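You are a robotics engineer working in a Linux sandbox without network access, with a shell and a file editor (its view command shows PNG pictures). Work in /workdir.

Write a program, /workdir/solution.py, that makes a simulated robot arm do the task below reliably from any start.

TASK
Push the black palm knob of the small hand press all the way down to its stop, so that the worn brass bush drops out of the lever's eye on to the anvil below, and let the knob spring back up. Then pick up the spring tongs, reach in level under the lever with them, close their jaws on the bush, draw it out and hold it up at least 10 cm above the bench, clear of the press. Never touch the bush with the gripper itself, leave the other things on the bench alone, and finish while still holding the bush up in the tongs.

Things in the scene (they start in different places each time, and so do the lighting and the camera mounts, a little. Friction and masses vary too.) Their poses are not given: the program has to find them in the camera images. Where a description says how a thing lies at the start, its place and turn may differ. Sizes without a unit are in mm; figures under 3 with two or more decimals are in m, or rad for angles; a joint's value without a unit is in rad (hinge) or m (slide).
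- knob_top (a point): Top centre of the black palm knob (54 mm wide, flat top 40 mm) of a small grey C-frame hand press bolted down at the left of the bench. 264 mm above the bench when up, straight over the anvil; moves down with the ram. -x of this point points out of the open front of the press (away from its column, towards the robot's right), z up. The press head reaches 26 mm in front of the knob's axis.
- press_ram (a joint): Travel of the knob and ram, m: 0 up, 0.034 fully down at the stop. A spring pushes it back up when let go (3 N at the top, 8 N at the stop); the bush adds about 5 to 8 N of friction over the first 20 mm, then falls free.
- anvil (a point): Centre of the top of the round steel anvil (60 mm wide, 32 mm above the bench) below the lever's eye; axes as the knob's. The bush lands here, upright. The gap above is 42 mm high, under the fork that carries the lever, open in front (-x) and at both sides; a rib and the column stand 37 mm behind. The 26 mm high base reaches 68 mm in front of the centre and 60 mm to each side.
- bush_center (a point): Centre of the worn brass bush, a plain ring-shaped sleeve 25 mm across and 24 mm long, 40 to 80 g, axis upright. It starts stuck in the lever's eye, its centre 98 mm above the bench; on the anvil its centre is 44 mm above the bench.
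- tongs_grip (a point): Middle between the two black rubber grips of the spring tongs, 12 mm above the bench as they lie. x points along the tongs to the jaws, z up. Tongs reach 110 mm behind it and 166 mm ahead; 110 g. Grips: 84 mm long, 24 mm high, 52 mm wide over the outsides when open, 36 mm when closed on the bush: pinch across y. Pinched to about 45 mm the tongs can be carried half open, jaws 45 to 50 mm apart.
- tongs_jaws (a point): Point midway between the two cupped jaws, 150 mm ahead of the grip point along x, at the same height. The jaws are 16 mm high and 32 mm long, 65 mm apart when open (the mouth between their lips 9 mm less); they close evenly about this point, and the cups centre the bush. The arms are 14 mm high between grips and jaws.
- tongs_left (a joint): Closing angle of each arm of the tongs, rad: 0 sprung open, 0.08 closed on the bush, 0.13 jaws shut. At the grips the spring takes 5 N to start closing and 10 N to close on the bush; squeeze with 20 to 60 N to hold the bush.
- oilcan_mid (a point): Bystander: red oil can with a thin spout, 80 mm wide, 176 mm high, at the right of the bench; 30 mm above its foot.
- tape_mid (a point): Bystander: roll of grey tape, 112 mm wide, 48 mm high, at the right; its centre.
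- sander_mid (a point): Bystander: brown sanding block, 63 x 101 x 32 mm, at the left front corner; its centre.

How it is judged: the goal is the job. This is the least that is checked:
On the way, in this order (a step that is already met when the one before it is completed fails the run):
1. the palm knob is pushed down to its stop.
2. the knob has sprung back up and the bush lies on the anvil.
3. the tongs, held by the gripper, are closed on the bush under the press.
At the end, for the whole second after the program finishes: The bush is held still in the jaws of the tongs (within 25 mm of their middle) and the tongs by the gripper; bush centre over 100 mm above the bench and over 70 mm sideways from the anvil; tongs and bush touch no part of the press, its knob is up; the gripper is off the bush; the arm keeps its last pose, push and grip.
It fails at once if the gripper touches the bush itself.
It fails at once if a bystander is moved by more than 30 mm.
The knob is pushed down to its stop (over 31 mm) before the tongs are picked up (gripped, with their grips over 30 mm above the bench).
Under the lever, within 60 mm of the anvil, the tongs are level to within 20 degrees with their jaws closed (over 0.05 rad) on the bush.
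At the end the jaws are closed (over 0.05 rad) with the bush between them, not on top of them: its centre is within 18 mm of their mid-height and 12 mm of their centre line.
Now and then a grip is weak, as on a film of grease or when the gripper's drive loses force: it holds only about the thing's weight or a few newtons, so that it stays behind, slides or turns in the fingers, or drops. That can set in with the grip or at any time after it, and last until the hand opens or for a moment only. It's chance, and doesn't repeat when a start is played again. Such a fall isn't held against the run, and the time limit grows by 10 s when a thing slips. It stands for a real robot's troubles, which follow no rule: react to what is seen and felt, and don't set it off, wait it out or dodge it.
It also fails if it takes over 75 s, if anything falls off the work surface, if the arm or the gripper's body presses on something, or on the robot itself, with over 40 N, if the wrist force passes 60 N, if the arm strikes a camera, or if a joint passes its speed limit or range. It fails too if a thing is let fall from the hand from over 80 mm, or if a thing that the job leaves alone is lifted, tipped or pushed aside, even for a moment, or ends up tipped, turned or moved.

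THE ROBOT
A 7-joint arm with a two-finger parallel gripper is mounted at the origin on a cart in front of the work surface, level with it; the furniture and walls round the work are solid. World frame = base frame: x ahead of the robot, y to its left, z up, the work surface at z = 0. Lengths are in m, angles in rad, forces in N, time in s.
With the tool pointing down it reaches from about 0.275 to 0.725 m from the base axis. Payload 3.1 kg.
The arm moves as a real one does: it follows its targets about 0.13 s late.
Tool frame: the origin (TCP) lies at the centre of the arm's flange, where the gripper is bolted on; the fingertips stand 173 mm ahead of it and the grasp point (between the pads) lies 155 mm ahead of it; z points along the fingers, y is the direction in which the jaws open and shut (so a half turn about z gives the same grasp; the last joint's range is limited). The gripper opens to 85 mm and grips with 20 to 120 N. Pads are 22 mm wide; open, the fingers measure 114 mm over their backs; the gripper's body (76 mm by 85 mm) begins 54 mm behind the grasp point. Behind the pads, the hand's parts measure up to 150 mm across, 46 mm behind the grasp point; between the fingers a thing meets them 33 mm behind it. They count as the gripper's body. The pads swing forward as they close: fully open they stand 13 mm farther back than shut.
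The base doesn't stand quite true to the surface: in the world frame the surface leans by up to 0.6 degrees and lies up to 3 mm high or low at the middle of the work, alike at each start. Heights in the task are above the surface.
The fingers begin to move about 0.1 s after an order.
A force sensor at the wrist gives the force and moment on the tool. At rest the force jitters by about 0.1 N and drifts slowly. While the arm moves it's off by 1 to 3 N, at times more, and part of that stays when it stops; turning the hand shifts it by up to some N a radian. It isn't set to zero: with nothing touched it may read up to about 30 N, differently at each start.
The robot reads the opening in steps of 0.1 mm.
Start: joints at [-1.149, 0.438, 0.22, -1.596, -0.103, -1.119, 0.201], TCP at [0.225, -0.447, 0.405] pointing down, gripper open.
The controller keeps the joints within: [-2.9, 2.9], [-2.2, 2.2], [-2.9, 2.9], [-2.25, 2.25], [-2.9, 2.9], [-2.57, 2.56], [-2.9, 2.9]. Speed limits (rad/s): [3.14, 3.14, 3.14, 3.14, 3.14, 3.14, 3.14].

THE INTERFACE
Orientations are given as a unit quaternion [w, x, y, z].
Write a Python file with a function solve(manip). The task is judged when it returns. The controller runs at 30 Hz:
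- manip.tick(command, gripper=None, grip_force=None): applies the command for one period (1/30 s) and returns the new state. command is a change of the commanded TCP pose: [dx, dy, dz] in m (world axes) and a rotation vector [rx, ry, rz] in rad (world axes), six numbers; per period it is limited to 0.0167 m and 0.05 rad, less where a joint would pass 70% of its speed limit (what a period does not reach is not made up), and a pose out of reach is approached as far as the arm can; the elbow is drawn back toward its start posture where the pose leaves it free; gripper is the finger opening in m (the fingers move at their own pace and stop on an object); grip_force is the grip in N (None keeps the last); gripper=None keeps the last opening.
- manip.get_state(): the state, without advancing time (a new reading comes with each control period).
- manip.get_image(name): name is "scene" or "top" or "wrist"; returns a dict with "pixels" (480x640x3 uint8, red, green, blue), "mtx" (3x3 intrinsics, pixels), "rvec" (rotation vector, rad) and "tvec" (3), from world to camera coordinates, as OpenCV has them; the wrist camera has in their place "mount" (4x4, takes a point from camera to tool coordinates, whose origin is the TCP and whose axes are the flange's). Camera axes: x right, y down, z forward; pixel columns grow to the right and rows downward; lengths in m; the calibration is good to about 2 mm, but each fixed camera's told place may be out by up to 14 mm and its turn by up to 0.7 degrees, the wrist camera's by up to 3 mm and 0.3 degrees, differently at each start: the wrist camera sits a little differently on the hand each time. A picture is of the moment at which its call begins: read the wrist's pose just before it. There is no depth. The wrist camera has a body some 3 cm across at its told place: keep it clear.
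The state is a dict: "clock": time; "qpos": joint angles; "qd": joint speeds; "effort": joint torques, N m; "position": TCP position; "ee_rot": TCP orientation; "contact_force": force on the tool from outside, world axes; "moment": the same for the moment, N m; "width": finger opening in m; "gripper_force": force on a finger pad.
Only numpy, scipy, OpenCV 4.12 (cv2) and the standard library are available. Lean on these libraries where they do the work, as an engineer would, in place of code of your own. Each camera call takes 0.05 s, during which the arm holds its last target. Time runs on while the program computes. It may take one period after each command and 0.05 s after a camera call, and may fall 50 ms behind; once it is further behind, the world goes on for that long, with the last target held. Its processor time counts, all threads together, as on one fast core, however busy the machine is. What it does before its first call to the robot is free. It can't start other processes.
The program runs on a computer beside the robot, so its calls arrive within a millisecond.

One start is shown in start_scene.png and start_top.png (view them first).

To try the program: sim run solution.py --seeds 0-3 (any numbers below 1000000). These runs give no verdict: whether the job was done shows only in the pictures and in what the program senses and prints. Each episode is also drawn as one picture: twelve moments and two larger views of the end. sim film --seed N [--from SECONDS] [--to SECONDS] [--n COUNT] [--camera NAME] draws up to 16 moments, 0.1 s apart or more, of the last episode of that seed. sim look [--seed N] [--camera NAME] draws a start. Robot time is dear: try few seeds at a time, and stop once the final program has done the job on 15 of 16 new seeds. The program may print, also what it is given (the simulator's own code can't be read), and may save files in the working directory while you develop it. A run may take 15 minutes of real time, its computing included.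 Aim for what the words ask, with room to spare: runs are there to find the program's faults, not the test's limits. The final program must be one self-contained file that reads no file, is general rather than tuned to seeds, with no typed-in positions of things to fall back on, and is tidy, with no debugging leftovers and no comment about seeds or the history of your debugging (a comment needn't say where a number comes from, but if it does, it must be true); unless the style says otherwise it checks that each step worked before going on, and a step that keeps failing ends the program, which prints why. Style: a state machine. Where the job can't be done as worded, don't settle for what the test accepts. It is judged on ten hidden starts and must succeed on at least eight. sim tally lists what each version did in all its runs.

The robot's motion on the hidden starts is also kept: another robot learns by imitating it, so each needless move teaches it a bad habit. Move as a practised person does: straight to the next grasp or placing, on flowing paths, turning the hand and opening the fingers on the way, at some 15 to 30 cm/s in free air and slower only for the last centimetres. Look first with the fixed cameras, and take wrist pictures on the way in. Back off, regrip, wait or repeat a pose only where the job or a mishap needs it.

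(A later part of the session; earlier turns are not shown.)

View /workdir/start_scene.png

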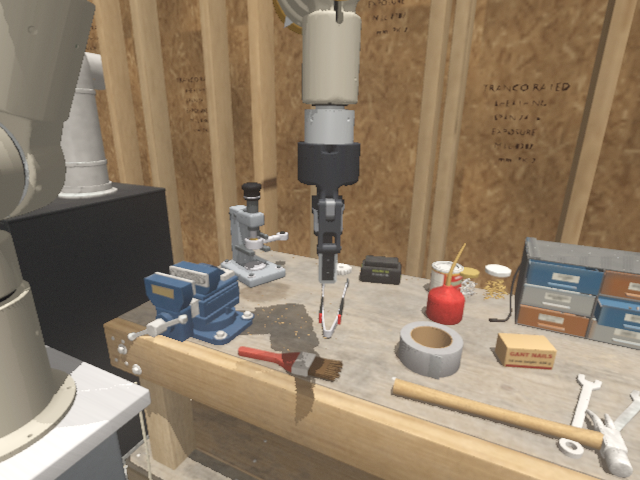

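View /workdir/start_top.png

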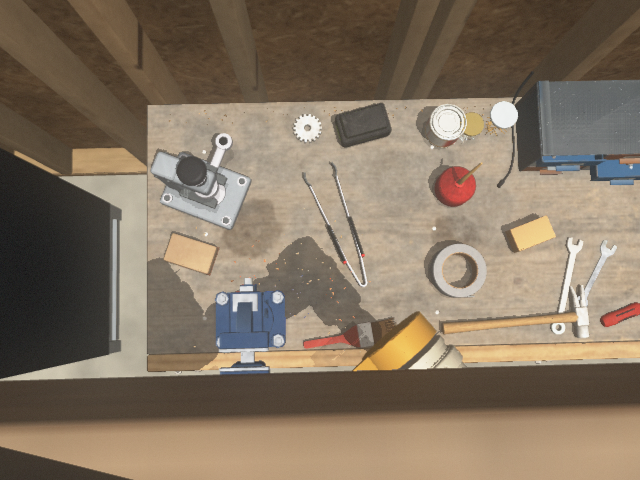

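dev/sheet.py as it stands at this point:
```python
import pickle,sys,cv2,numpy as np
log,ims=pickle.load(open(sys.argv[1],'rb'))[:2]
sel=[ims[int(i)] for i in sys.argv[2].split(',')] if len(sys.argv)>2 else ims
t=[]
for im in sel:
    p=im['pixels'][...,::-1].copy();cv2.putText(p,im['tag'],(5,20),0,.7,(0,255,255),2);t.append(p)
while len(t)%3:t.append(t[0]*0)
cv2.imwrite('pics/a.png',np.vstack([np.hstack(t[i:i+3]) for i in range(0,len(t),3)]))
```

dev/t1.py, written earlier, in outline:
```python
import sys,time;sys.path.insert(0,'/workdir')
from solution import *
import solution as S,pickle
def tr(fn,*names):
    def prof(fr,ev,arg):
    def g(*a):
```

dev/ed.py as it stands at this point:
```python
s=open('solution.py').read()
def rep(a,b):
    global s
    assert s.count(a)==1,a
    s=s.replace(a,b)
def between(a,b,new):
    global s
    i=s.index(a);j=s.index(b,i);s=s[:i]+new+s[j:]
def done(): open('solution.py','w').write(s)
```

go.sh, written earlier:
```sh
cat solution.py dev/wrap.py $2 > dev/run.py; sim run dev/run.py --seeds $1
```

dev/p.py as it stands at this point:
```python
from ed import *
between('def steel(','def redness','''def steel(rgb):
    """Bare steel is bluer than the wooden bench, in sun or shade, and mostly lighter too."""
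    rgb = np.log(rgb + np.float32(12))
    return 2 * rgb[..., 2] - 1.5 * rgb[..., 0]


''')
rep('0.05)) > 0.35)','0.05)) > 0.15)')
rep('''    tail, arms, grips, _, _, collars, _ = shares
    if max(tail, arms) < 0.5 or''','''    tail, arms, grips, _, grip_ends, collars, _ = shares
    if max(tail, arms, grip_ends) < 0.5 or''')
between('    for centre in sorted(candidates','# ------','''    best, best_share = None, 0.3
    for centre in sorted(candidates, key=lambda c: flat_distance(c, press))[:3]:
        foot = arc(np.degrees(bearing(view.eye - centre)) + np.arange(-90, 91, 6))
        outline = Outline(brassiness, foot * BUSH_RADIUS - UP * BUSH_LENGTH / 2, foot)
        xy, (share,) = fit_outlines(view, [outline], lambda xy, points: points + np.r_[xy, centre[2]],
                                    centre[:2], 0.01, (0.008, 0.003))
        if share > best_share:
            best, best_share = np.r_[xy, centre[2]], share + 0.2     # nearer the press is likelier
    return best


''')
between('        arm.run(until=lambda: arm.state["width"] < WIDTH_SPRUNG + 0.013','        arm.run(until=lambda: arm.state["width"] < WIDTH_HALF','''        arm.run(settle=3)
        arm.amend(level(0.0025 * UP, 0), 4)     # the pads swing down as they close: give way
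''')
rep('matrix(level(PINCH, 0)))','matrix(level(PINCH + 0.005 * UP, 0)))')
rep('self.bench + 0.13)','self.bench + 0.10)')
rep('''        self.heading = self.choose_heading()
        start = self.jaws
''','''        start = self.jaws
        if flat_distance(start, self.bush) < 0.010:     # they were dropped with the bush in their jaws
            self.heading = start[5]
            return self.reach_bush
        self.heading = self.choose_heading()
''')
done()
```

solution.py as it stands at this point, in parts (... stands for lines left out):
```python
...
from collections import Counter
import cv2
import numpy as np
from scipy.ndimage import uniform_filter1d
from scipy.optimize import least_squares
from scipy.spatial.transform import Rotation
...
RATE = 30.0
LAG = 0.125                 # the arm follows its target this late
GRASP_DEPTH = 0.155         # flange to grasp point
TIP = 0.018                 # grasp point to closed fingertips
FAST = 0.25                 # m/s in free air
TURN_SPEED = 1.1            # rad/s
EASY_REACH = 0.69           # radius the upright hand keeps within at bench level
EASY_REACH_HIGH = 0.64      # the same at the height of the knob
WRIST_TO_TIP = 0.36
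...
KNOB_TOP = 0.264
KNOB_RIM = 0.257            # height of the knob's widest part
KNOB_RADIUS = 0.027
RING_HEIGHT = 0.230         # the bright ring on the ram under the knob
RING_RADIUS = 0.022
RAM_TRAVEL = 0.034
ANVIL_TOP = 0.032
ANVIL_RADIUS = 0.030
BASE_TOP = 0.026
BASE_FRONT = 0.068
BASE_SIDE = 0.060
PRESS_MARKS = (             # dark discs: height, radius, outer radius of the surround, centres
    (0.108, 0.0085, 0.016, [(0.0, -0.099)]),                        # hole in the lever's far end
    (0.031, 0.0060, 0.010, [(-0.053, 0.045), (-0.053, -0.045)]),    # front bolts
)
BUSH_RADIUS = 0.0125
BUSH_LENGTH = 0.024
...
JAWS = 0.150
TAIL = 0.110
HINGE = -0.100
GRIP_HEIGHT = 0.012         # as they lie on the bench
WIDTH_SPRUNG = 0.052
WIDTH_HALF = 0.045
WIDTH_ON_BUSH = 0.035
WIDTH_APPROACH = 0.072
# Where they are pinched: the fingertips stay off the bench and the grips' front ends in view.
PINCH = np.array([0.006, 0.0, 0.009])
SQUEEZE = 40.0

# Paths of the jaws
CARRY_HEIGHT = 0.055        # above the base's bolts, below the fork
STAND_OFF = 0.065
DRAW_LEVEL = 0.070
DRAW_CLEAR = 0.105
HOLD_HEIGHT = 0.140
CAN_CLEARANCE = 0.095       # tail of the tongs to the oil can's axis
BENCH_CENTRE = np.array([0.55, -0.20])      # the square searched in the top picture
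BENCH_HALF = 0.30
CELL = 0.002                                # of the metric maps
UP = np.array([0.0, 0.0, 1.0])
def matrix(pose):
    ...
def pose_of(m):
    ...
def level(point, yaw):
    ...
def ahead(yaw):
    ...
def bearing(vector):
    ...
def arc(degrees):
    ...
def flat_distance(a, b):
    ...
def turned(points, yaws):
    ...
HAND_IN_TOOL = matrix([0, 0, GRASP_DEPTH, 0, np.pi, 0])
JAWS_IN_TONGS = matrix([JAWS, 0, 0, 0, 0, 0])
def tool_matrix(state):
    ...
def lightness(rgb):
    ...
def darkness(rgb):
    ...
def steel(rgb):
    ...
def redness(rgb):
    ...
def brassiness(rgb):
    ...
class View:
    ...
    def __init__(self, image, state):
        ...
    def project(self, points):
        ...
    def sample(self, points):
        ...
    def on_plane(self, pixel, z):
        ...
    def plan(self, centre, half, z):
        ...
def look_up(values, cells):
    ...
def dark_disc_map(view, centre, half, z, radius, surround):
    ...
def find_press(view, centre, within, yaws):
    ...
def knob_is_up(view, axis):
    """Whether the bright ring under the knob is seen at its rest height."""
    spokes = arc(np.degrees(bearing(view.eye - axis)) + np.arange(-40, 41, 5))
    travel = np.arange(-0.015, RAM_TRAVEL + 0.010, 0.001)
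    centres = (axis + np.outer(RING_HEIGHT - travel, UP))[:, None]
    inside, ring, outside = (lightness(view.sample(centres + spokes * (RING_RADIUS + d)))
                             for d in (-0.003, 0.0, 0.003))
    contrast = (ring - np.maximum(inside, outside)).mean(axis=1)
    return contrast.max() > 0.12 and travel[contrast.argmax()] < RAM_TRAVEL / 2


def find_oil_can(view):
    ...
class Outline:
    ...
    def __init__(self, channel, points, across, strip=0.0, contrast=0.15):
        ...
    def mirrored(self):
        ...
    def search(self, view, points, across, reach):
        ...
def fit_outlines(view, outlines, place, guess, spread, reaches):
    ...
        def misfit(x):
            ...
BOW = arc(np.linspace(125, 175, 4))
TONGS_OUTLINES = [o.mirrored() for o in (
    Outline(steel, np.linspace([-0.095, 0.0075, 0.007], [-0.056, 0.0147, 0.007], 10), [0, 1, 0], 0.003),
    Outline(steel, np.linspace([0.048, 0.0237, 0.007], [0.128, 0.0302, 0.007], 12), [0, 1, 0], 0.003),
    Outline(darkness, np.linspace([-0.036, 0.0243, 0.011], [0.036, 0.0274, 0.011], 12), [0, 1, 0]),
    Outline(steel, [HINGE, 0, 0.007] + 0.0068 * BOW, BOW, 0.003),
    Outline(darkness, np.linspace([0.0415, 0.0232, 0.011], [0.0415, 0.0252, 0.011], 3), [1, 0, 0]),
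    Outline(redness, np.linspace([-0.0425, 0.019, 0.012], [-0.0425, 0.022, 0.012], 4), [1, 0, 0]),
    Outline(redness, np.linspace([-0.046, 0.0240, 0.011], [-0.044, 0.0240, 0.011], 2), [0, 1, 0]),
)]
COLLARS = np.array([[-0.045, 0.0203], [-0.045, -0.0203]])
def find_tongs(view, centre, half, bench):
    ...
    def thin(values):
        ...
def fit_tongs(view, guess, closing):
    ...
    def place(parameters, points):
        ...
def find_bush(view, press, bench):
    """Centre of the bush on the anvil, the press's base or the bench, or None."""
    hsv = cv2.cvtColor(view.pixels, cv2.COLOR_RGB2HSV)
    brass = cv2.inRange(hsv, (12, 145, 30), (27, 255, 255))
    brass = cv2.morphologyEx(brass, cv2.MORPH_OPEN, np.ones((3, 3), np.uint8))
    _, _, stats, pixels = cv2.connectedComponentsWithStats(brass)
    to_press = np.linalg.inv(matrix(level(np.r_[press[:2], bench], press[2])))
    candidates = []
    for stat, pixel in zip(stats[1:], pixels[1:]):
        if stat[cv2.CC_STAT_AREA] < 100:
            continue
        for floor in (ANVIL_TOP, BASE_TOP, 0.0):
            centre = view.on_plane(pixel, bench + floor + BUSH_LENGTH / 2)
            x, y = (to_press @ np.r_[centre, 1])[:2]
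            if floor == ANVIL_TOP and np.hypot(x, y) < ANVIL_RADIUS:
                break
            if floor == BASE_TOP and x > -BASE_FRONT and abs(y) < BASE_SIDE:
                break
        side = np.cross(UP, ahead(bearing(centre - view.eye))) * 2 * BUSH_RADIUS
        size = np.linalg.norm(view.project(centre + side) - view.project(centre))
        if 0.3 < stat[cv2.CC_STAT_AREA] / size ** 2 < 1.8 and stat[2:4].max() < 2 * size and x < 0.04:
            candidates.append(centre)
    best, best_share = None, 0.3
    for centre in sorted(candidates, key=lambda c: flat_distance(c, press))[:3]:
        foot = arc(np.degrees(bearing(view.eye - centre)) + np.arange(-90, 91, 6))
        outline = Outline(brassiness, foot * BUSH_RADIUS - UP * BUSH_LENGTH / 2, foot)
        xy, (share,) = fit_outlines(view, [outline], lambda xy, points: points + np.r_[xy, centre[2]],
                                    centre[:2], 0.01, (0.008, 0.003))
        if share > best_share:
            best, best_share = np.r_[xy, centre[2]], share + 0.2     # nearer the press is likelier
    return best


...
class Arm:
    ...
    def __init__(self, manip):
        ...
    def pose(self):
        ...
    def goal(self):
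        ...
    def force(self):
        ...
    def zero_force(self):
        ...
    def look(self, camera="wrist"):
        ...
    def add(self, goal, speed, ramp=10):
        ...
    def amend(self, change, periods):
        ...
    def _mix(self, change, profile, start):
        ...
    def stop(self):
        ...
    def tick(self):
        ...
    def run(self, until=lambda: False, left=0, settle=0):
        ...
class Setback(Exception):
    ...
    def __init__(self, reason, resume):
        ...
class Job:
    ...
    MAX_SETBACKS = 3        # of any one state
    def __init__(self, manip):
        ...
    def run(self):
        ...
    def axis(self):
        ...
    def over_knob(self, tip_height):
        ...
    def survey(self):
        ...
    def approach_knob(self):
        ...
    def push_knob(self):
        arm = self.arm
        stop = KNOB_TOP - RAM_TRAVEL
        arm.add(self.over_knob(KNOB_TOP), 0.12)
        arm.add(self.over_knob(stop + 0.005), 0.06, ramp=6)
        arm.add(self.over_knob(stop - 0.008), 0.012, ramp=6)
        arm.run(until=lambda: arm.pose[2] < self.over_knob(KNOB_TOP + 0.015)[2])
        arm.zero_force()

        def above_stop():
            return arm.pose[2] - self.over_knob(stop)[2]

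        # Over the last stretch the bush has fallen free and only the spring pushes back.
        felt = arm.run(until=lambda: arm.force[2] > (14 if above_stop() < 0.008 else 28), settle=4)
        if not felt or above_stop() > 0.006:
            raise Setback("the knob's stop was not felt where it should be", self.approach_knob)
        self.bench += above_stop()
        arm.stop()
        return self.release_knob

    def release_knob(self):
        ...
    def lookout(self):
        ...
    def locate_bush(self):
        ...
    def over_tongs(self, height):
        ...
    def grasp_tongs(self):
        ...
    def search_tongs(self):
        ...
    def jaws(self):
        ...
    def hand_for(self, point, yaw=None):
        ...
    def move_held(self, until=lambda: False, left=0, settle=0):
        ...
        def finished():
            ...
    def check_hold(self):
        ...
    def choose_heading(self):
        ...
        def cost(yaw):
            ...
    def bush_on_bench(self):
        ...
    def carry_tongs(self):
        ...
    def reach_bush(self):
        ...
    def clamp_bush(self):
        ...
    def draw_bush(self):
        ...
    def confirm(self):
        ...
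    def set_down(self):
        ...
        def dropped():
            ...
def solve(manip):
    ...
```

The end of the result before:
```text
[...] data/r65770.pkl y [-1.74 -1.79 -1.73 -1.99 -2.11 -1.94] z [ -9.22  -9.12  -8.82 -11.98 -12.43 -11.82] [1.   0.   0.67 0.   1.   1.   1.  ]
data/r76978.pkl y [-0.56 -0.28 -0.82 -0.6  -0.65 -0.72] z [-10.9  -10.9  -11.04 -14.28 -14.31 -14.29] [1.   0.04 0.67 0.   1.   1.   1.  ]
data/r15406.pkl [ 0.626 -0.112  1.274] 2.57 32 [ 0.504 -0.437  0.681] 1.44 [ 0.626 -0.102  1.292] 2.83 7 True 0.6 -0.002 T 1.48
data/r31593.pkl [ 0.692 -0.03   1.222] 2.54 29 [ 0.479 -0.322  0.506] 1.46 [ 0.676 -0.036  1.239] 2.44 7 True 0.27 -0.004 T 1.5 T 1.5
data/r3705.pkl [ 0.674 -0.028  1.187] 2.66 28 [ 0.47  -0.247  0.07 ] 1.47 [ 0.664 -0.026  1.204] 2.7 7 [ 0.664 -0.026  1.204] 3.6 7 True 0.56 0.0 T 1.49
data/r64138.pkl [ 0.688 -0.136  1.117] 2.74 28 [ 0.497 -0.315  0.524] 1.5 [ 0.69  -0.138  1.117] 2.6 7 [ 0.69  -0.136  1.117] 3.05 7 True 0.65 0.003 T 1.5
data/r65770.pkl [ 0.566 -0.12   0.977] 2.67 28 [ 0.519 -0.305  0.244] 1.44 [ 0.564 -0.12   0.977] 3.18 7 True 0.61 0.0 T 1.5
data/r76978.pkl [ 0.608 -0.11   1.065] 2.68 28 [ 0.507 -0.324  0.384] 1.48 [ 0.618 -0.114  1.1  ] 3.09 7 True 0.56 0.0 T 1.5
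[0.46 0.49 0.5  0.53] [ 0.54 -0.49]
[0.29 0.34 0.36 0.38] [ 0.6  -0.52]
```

```bash
cd /workdir; sed -i 's/contrast.max() > 0.12/contrast.max() > 0.08/' solution.py
mk(){ cat > dev/f.py <<E
_T=[]
def FAULT(s,g,f):
    t=s.m.get_state()['clock']
    if not _T and s.name=='$1' and t-s.t0>$2:_T.append(t)
    if _T and t-_T[0]<0.3: return 0.06,f
    return g,f
E
}
mk carry_tongs 0.6; sh dev/go.sh 6 dev/f.py; mk reach_bush 0.8; sh dev/go.sh 8 dev/f.py; mk draw_bush 0.35; sh dev/go.sh 9 dev/f.py; mk draw_bush 0.85; sh dev/go.sh 10 dev/f.py
```

```text
seed 6: ran (15.95 s)
  peaks (forces smoothed over 0.04 s; joint_speed as a share of its limit): {'wrist_N': 18.69, 'joint_speed': 0.2}
  printed:
     0.00 survey F0 w85.4 | find_press [602. -48.  76.] | find_oil_can [ 600.1 -524.7]
     0.05 approach_knob F2 w0.0 | find_press [604. -42.  75.]
     2.23 push_knob F19 w0.0
     3.97 release_knob F20 w0.0 | knob_is_up True
     4.65 locate_bush F3 w67.7 | find_bush [605.2 -42.7  44.9]
     5.27 grasp_tongs F13 w45.7 | fit_tongs [ 543.4 -384.4   13.1   -0.1    0.9   43.3]
     7.35 carry_tongs F17 w53.4 | fit_tongs held [-6.5  0.5 -7.1 -0.1  0.1  0. ]
    carry_tongs: the grip gave way; next: set_down.
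     8.13 set_down F3 w46.8
     8.50 search_tongs F3 w71.9
     9.28 grasp_tongs F18 w45.7 | fit_tongs [ 540.7 -320.    13.1   -0.     0.7   60.4]
    10.70 carry_tongs F17 w45.2 | fit_tongs held [-7.2  0.5 -8.8  0.1 -0.1 -0.1] | fit_tongs held [-7.2  0.5 -8.8  0.1  0.1 -0.1]
    11.47 reach_bush F2 w45.2 | fit_tongs held [-7.2  0.5 -8.6  0.1  0.  -0. ]
    12.58 clamp_bush F1 w33.6
    12.88 draw_bush F3 w33.6 | fit_tongs held [-7.7  0.5 -9.9 -0.   1.  -0.1]
    14.33 confirm F2 w33.6 | fit_tongs held [-7.7  0.4 -9.9  0.1  1.  -0.1] | fit_tongs held [-7.9  0.5 -9.6  0.1  1.2 -0.1]
    Done: the bush is held up in the tongs.
    bench 0.9 heading 75 jaws [ 577.  -143.3  136.8    0.     1.1   75. ] q7max 2.02 q4max -1.04 trim [ 0.1 -3.3  2.5 -0.   0.4 -0. ]
    r95352
seed 6 drawn, picture: /workdir/pics/film_17_6.png
1 run
seed 8: ran (35.88 s)
  peaks (forces smoothed over 0.04 s; joint_speed as a share of its limit): {'wrist_N': 17.87, 'joint_speed': 0.25}
  printed:
     0.00 survey F0 w85.4 | find_press [630. -18.  88.] | find_oil_can [ 593.4 -572.8]
     0.05 approach_knob F2 w0.0 | find_press [630. -10.  89.]
     2.40 push_knob F17 w0.0
     4.17 release_knob F18 w0.0 | knob_is_up True
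     4.88 locate_bush F3 w71.9 | find_bush [579.7 -10.5  38.6]
     5.60 grasp_tongs F16 w45.7 | fit_tongs [ 449.2 -355.    11.1   -0.1    2.    19.9]
     7.92 carry_tongs F13 w45.2 | fit_tongs held [-5.4 -1.5 -7.   0.1  0.1 -0. ] | fit_tongs held [-5.4 -1.4 -7.  -0.  -0.  -0. ]
     9.38 reach_bush F3 w53.4
    reach_bush: the grip gave way; next: set_down.
    10.38 set_down F2 w46.8
    10.72 search_tongs F2 w58.2
    10.92 locate_bush F3 w71.9 | find_bush [580.6  -9.1  38.6]
    12.02 grasp_tongs F10 w45.7 | fit_tongs [ 587.8 -162.4   14.2   -0.2   -4.    95.3]
    13.80 carry_tongs F0 w45.7
    13.80 reach_bush F13 w45.2 | fit_tongs held [-5.5 -1.6 -4.2 -6.  -2.5 -0.3]
    reach_bush: the jaws are not round the bush; next: set_down.
    14.52 set_down F4 w45.2
    17.15 search_tongs F3 w58.3
    17.35 locate_bush F4 w71.9 | find_bush [580.6  -9.2  38.6]
    19.18 grasp_tongs F12 w45.7 | fit_tongs [ 451.2 -357.    10.5    0.1    2.    18.8]
    21.57 carry_tongs F14 w45.2 | fit_tongs held [-5.4 -1.5 -7.7  0.1  0.3 -0.1] | fit_tongs held [-5.3 -1.5 -7.7  0.1  0.2 -0.1]
    23.03 reach_bush F3 w45.2 | fit_tongs held [-5.3 -1.5 -7.7  0.1  0.  -0.1]
    24.15 clamp_bush F2 w36.7
    24.42 draw_bush F6 w36.4 | fit_tongs held [-5.7 -1.4 -8.6  0.2  0.5 -0.1]
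    25.53 confirm F0 w36.4 | fit_tongs held [-8.2 -1.4 -8.2  0.2 11.1 -0.1]
    confirm: the tongs slipped in the fingers; next: set_down.
    25.58 set_down F4 w36.4
    27.88 search_tongs F3 w59.6
    28.15 locate_bush F4 w71.9 | find_bush [ 585.7 -303.7   12.6]
    29.98 grasp_tongs F14 w45.7 | fit_tongs [ 447.8 -354.6   10.5   -0.1    2.2   19.6]
    32.37 carry_tongs F0 w45.7
    32.37 reach_bush F16 w45.2 | fit_tongs held [-3.2 -1.4 -8.3  0.2 -0.3 -0.3]
    32.82 clamp_bush F11 w35.9
    33.08 draw_bush F11 w35.5 | fit_tongs held [-3.5 -1.4 -9.2  0.1  0.  -0.3]
    34.27 confirm F2 w35.5 | fit_tongs held [-3.5 -1.5 -9.3  0.2  0.1 -0.4] | fit_tongs held [-3.4 -1.5 -9.5  0.2  0.  -0.4]
    Done: the bush is held up in the tongs.
    bench 0.6 heading 20 jaws [ 589.1 -306.1  139.2    0.1    0.2   19.5] q7max 2.37 q4max -1.04 trim [-1.8 -2.5  0.5  0.   0.5 -0. ]
    r2544
seed 8 drawn, picture: /workdir/pics/film_18_8.png
1 run
seed 9: ran (19.4 s)
  peaks (forces smoothed over 0.04 s; joint_speed as a share of its limit): {'wrist_N': 20.02, 'joint_speed': 0.26}
  printed:
     0.00 survey F0 w85.4 | find_press [682. -80.  68.] | find_oil_can [ 598.4 -551.3]
     0.05 approach_knob F2 w0.0 | find_press [666. -86.  69.]
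     2.40 push_knob F15 w0.0
     4.17 release_knob F22 w0.0 | knob_is_up True
     4.85 locate_bush F2 w71.9 | find_bush None
    locate_bush: the bush is not on the anvil; next: approach_knob.
     5.57 approach_knob F3 w0.0 | find_press [666. -86.  69.]
     6.48 push_knob F16 w0.0
     8.28 release_knob F19 w0.0 | knob_is_up True
     8.97 locate_bush F3 w71.9 | find_bush None
    locate_bush: the bush is not on the anvil; next: approach_knob.
     9.68 approach_knob F3 w0.0 | find_press [666. -86.  69.]
    10.60 push_knob F16 w0.0
    12.43 release_knob F19 w0.0 | knob_is_up True
    13.12 locate_bush F3 w71.9 | find_bush None
    locate_bush: the bush is not on the anvil; next: approach_knob.
    13.87 approach_knob F4 w0.0 | find_press [666. -86.  69.]
    14.78 push_knob F17 w0.0
    16.62 release_knob F19 w0.0 | knob_is_up True
    17.30 locate_bush F3 w71.9 | find_bush None
    Giving up in locate_bush: the bush is not on the anvil.
    bench 0.3 heading None jaws False q7max 2.01 q4max -0.95 trim [ 0.1 -3.   3.3 -0.1  0.3 -0.3]
    r70291
seed 9 drawn, picture: /workdir/pics/film_19_9.png
1 run
seed 10: stopped at 13.39 s: the arm or the gripper's body pressed on something with over 40 N (gripper body on press_c4) (13.39 s)
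  peaks (forces smoothed over 0.04 s; joint_speed as a share of its limit): {'wrist_N': 41.91, 'joint_speed': 0.28}
  printed:
     0.00 survey F0 w85.4 | find_press [616. -28.  66.] | find_oil_can [ 610.2 -530.1]
     0.05 approach_knob F2 w0.0 | find_press [618. -32.  68.]
     2.33 push_knob F16 w0.0
     4.10 release_knob F22 w0.0 | knob_is_up True
     4.78 locate_bush F2 w71.4 | find_bush [619.  -35.8  44.8]
     5.43 grasp_tongs F18 w45.7 | fit_tongs [ 483.7 -328.3   10.5   -0.2    1.    26.9]
     7.45 carry_tongs F20 w45.2 | fit_tongs held [-6.4 -2.2 -9.8 -0.1  0.4 -0.6] | fit_tongs held [ -6.3  -2.2 -10.    0.1   0.2  -0.6]
     8.48 reach_bush F3 w45.2 | fit_tongs held [-6.5 -2.2 -9.6 -0.   0.4 -0.6]
     9.60 clamp_bush F2 w33.7
     9.90 draw_bush F4 w42.0 | fit_tongs held [ -6.9  -2.2 -11.1   0.1   1.2  -0.7]
    draw_bush: the grip gave way; next: set_down.
    10.95 set_down F3 w46.8
    11.32 search_tongs F2 w58.2
    11.52 locate_bush F3 w71.9 | find_bush [ 552.8 -144.1   12.8]
    12.52 grasp_tongs F52 w71.9
    bench 0.8 heading 68 jaws [560.8  84.  121.7   0.3   2.   77.7] q7max 2.29 q4max -1.07 trim [ 0.7 -1.6  2.1  0.   0.3 -0. ]
seed 10 drawn, picture: /workdir/pics/film_20_10.png
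1 run
```

```bash
cd /workdir; python dev/sheet.py data/r2544.pkl 3,7,10; cp pics/a.png pics/b.png; python dev/sheet.py data/r70291.pkl 3,6,13; python -c "
import cv2,numpy as np;cv2.imwrite('pics/a.png',np.vstack([cv2.imread('pics/b.png'),cv2.imread('pics/a.png')]))"; sim film --seed 9 --from 3.2 --to 4.7 --n 16 --camera scene; sim film --seed 10 --from 10.4 --to 13.4 --n 12 --camera wrist
```

View /workdir/pics/a.png

```text
picture: /workdir/pics/part_0_9.png
picture: /workdir/pics/part_1_10.png
```

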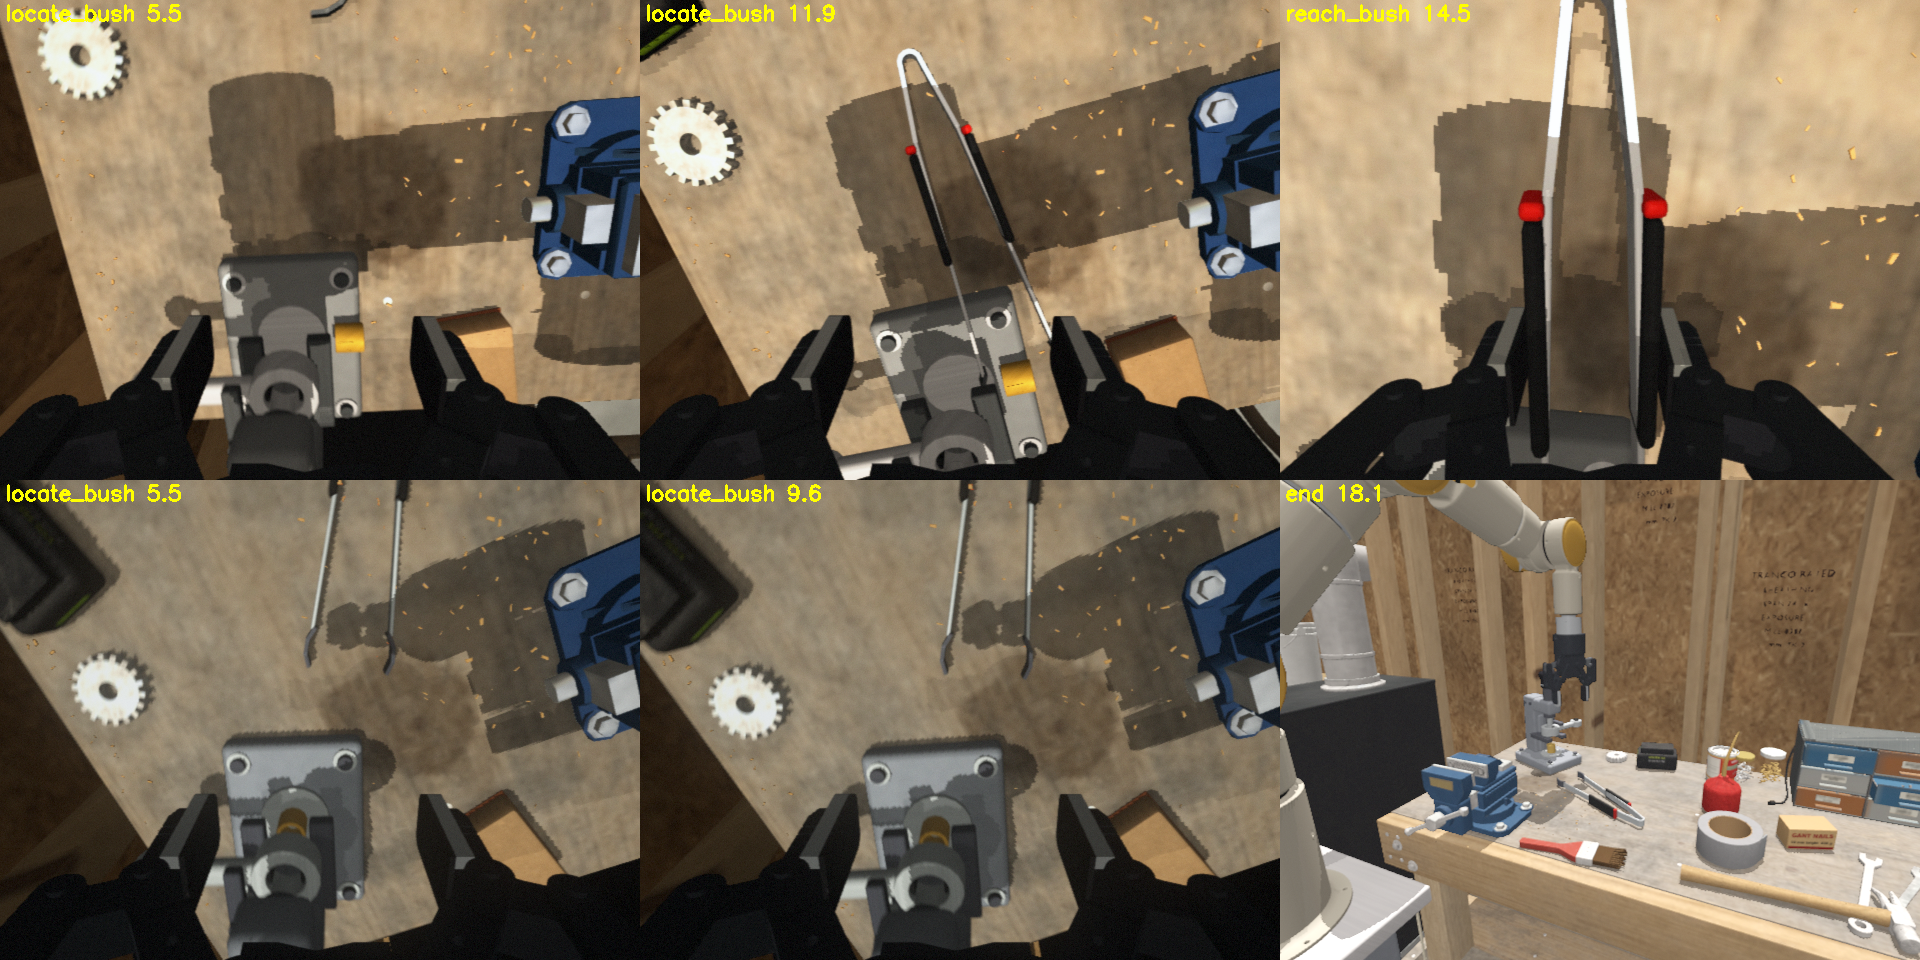

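View /workdir/pics/part_1_10.png

```bash
cd /workdir; cat > dev/t7.py <<'E'
from t1 import *
import glob
np.set_printoptions(precision=2,suppress=True,linewidth=220)
o=[]
for f in sorted(glob.glob('data/r*.pkl')):
  log,ims=pickle.load(open(f,'rb'));v=View(ims[0],ims[0]['state']);p=find_press(v,BENCH_CENTRE,BENCH_HALF,np.radians(np.arange(20,140)))
  p=find_press(View(ims[1],ims[1]['state']),p,.044,p[2]+np.radians(np.arange(-5,6)))
  im=[i for i in ims if i['tag'][:6]=='locate'][0];v=View(im,im['state']);u=v.project(np.r_[p[:2],.04]).astype(int)
  c=v.pixels[u[1]-35:u[1]+35,u[0]-45:u[0]+45];h=cv2.cvtColor(c,cv2.COLOR_RGB2HSV);m=h[...,1]>100
  o.append(np.vstack([c[...,::-1],cv2.cvtColor(h[...,1],8)]));print(f,np.percentile(h[m],[10,50,90],axis=0).T.tolist(), 'bench',np.median(cv2.cvtColor(v.pixels[50:200,250:400],cv2.COLOR_RGB2HSV),axis=(0,1)))
  L=[s for s in log if s['name']=='push_knob' and s['clock']<5];f0=L[8]['contact_force']
  if f[6:10] in('2544','7697','3159'):print(' '.join('%.1f:%.1f'%(s['position'][2]*1e3-173,(s['contact_force']-f0)[2]) for s in L[12:]))
cv2.imwrite('pics/a.png',cv2.resize(np.hstack(o),None,fx=2.3,fy=2.3))
E
python dev/t7.py
```

View /workdir/pics/a.png

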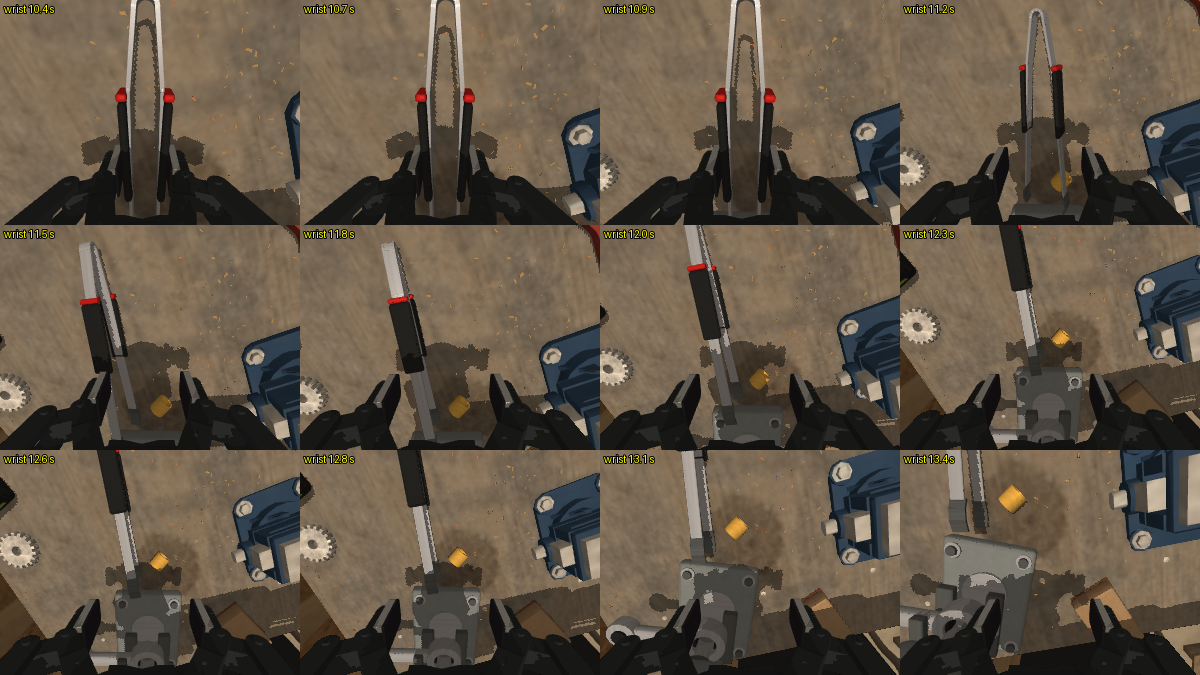

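```text
data/r15406.pkl [[18.0, 19.0, 20.0], [149.0, 179.0, 189.0], [85.0, 89.0, 97.0]] bench [ 19.  60. 169.]
data/r2544.pkl [[15.0, 17.0, 18.2], [101.0, 106.0, 113.8], [88.0, 94.0, 100.4]] bench [ 17.  95. 104.]
300.3:0.6 298.9:0.6 296.9:0.6 294.2:-0.5 291.5:0.0 288.5:0.2 285.1:0.9 281.1:0.2 276.9:0.1 273.1:-0.7 269.8:-0.6 267.1:-0.6 264.9:-0.7 263.2:2.9 261.7:3.7 260.2:8.3 258.7:8.5 257.0:9.6 255.2:9.7 253.3:9.6 251.4:9.7 249.5:9.8 247.5:10.3 245.6:10.9 243.7:11.2 241.8:10.9 239.9:7.1 238.0:7.1 236.4:6.8 235.4:7.0 234.6:7.3 234.1:7.4 233.7:7.5 233.3:7.5 232.9:7.6 232.5:7.8 232.2:8.0 231.8:7.8 231.4:7.7 231.0:7.9 230.6:16.8
data/r31593.pkl [[17.0, 19.0, 19.0], [136.6, 187.0, 200.0], [68.0, 74.0, 102.0]] bench [ 18.  75. 135.]
300.0:1.3 298.7:1.3 296.7:1.5 294.1:0.3 291.4:0.6 288.4:1.2 285.0:1.3 281.0:0.9 276.9:-0.0 273.0:-0.4 269.7:-0.1 266.9:0.0 264.7:0.2 262.9:3.8 261.4:4.3 259.8:11.0 258.2:11.4 256.6:11.9 254.7:12.0 252.6:12.2 250.6:12.2 248.5:12.7 246.5:12.9 244.4:12.8 242.3:12.8 240.3:9.6 238.2:7.4 236.4:7.0 235.2:7.5 234.5:7.7 234.0:7.9 233.5:8.0 233.1:7.9 232.8:8.0 232.4:8.2 232.0:8.3 231.6:8.3 231.2:8.5 230.8:8.6 230.5:8.5 230.1:13.1 230.1:14.1
data/r3705.pkl [[19.0, 20.0, 21.0], [156.0, 178.0, 187.0], [91.0, 95.0, 104.0]] bench [19. 63. 55.]
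data/r64138.pkl [[18.0, 19.0, 20.0], [162.0, 192.0, 206.0], [61.0, 67.0, 138.0]] bench [ 19.  76. 167.]
data/r65770.pkl [[19.0, 20.0, 21.0], [155.0, 185.0, 198.0], [63.0, 68.0, 81.0]] bench [ 18.  66. 140.]
data/r70291.pkl [[18.0, 19.0, 20.0], [122.0, 140.0, 166.0], [63.0, 68.0, 104.0]] bench [ 18.  69. 145.]
data/r76978.pkl [[18.0, 19.0, 20.0], [141.0, 165.0, 181.89999999999998], [65.0, 71.0, 116.0]] bench [ 18.  65. 105.]
301.0:0.5 300.1:0.9 298.7:0.5 296.6:0.9 293.9:0.4 291.2:0.8 288.3:0.3 284.9:0.9 281.0:0.8 277.0:-0.2 273.1:-0.4 269.8:-1.0 267.1:0.0 264.9:3.7 263.3:3.4 261.7:3.7 260.2:9.5 258.7:9.6 257.1:10.3 255.2:10.8 253.3:11.0 251.4:10.8 249.5:10.8 247.5:11.2 245.6:11.7 243.7:11.7 241.8:11.5 239.7:7.1 237.8:6.8 236.3:6.6 235.2:7.2 234.5:7.5 234.0:7.8 233.6:7.7 233.2:7.7 232.8:7.7 232.4:8.0 232.1:8.2 231.7:8.1 231.3:8.2 231.0:16.6
data/r95352.pkl [[19.0, 20.0, 21.0], [156.0, 189.0, 206.0], [53.0, 59.0, 114.0]] bench [ 19.  65. 130.]
```

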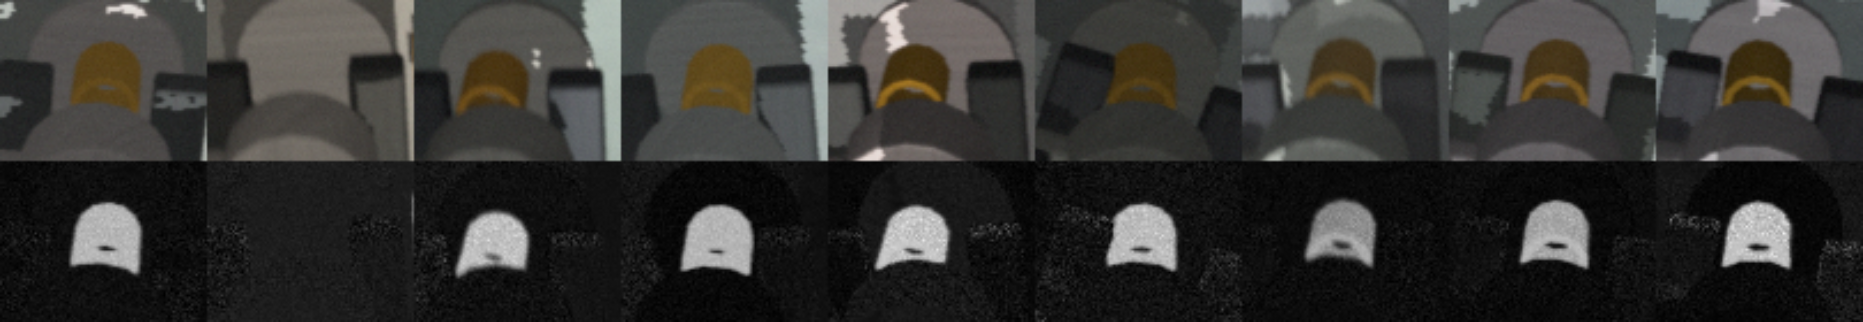

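```bash
cd /workdir; cat > dev/p.py <<'E'
from ed import *
between('    brass = cv2.inRange','    to_press =','''    blobs = []
    for saturation in (170, 140, 110):      # haze and shade dull the brass
        brass = cv2.inRange(hsv, (12, saturation, 30), (27, 255, 255))
        brass = cv2.morphologyEx(brass, cv2.MORPH_OPEN, np.ones((3, 3), np.uint8))
        _, _, stats, pixels = cv2.connectedComponentsWithStats(brass)
        blobs += [(s, p) for s, p in zip(stats[1:], pixels[1:]) if s[cv2.CC_STAT_AREA] > 100]
''')
rep('''    for stat, pixel in zip(stats[1:], pixels[1:]):
        if stat[cv2.CC_STAT_AREA] < 100:
            continue
''','''    for stat, pixel in blobs:
''')
rep('press))[:3]','press))[:6]')
rep('''        arm.add(self.over_knob(stop + 0.005), 0.06, ramp=6)
''','''        arm.add(self.over_knob(stop + 0.016), 0.06, ramp=6)
        arm.add(self.over_knob(stop + 0.005), EASE, ramp=6)
''')
rep('SQUEEZE = 40.0','SQUEEZE = 40.0\nEASE = 0.02')
done()
E
python dev/p.py
for e in 0.012 0.03; do printf "EASE=$e\ndef grasp_tongs(s): return None\nJob.grasp_tongs=grasp_tongs\n" > dev/f.py; echo EASE $e; sh dev/go.sh 8,2,5,9 dev/f.py | grep -E "^seed . *:|approach_knob F|locate"; done
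```

```text
EASE 0.012
seed 8: ran (22.6 s)
     0.05 approach_knob F2 w0.0 | find_press [630. -10.  89.]
     5.62 locate_bush F3 w71.9 | find_bush None
    locate_bush: the bush is not on the anvil; next: approach_knob.
     6.33 approach_knob F5 w0.0 | find_press [630. -10.  89.]
    10.60 locate_bush F2 w71.9 | find_bush None
    locate_bush: the bush is not on the anvil; next: approach_knob.
    11.32 approach_knob F4 w0.0 | find_press [630. -10.  89.]
    15.55 locate_bush F3 w71.9 | find_bush None
    locate_bush: the bush is not on the anvil; next: approach_knob.
    16.27 approach_knob F4 w0.0 | find_press [630. -10.  89.]
    20.53 locate_bush F3 w71.9 | find_bush None
    Giving up in locate_bush: the bush is not on the anvil.
seed 2: ran (7.82 s)
     0.05 approach_knob F2 w0.0 | find_press [676. -36.  71.]
     5.75 locate_bush F3 w71.9 | find_bush [679.7 -35.5  44.1]
seed 5: ran (7.65 s)
     0.05 approach_knob F2 w0.0 | find_press [ 690. -138.   64.]
     5.52 locate_bush F3 w71.9 | find_bush [ 698.5 -138.6   44.2]
seed 9: ran (7.68 s)
     0.05 approach_knob F2 w0.0 | find_press [666. -86.  69.]
     5.62 locate_bush F3 w71.9 | find_bush [668.1 -88.2  44.4]
EASE 0.03
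seed 8: ran (20.4 s)
     0.05 approach_knob F2 w0.0 | find_press [630. -10.  89.]
     5.05 locate_bush F3 w71.9 | find_bush None
    locate_bush: the bush is not on the anvil; next: approach_knob.
     5.77 approach_knob F5 w0.0 | find_press [630. -10.  89.]
     9.47 locate_bush F2 w71.9 | find_bush None
    locate_bush: the bush is not on the anvil; next: approach_knob.
    10.18 approach_knob F4 w0.0 | find_press [630. -10.  89.]
    13.92 locate_bush F3 w71.9 | find_bush None
    locate_bush: the bush is not on the anvil; next: approach_knob.
    14.63 approach_knob F4 w0.0 | find_press [630. -10.  89.]
    18.33 locate_bush F3 w71.9 | find_bush None
    Giving up in locate_bush: the bush is not on the anvil.
seed 2: ran (7.28 s)
     0.05 approach_knob F2 w0.0 | find_press [676. -36.  71.]
     5.22 locate_bush F3 w71.9 | find_bush [676.1 -31.3  44.2]
seed 5: ran (7.12 s)
     0.05 approach_knob F2 w0.0 | find_press [ 690. -138.   64.]
     4.98 locate_bush F2 w71.9 | find_bush [ 696.2 -136.8   44.2]
seed 9: ran (7.12 s)
     0.05 approach_knob F2 w0.0 | find_press [666. -86.  69.]
     5.05 locate_bush F2 w71.9 | find_bush [666.4 -88.6  44.4]
```

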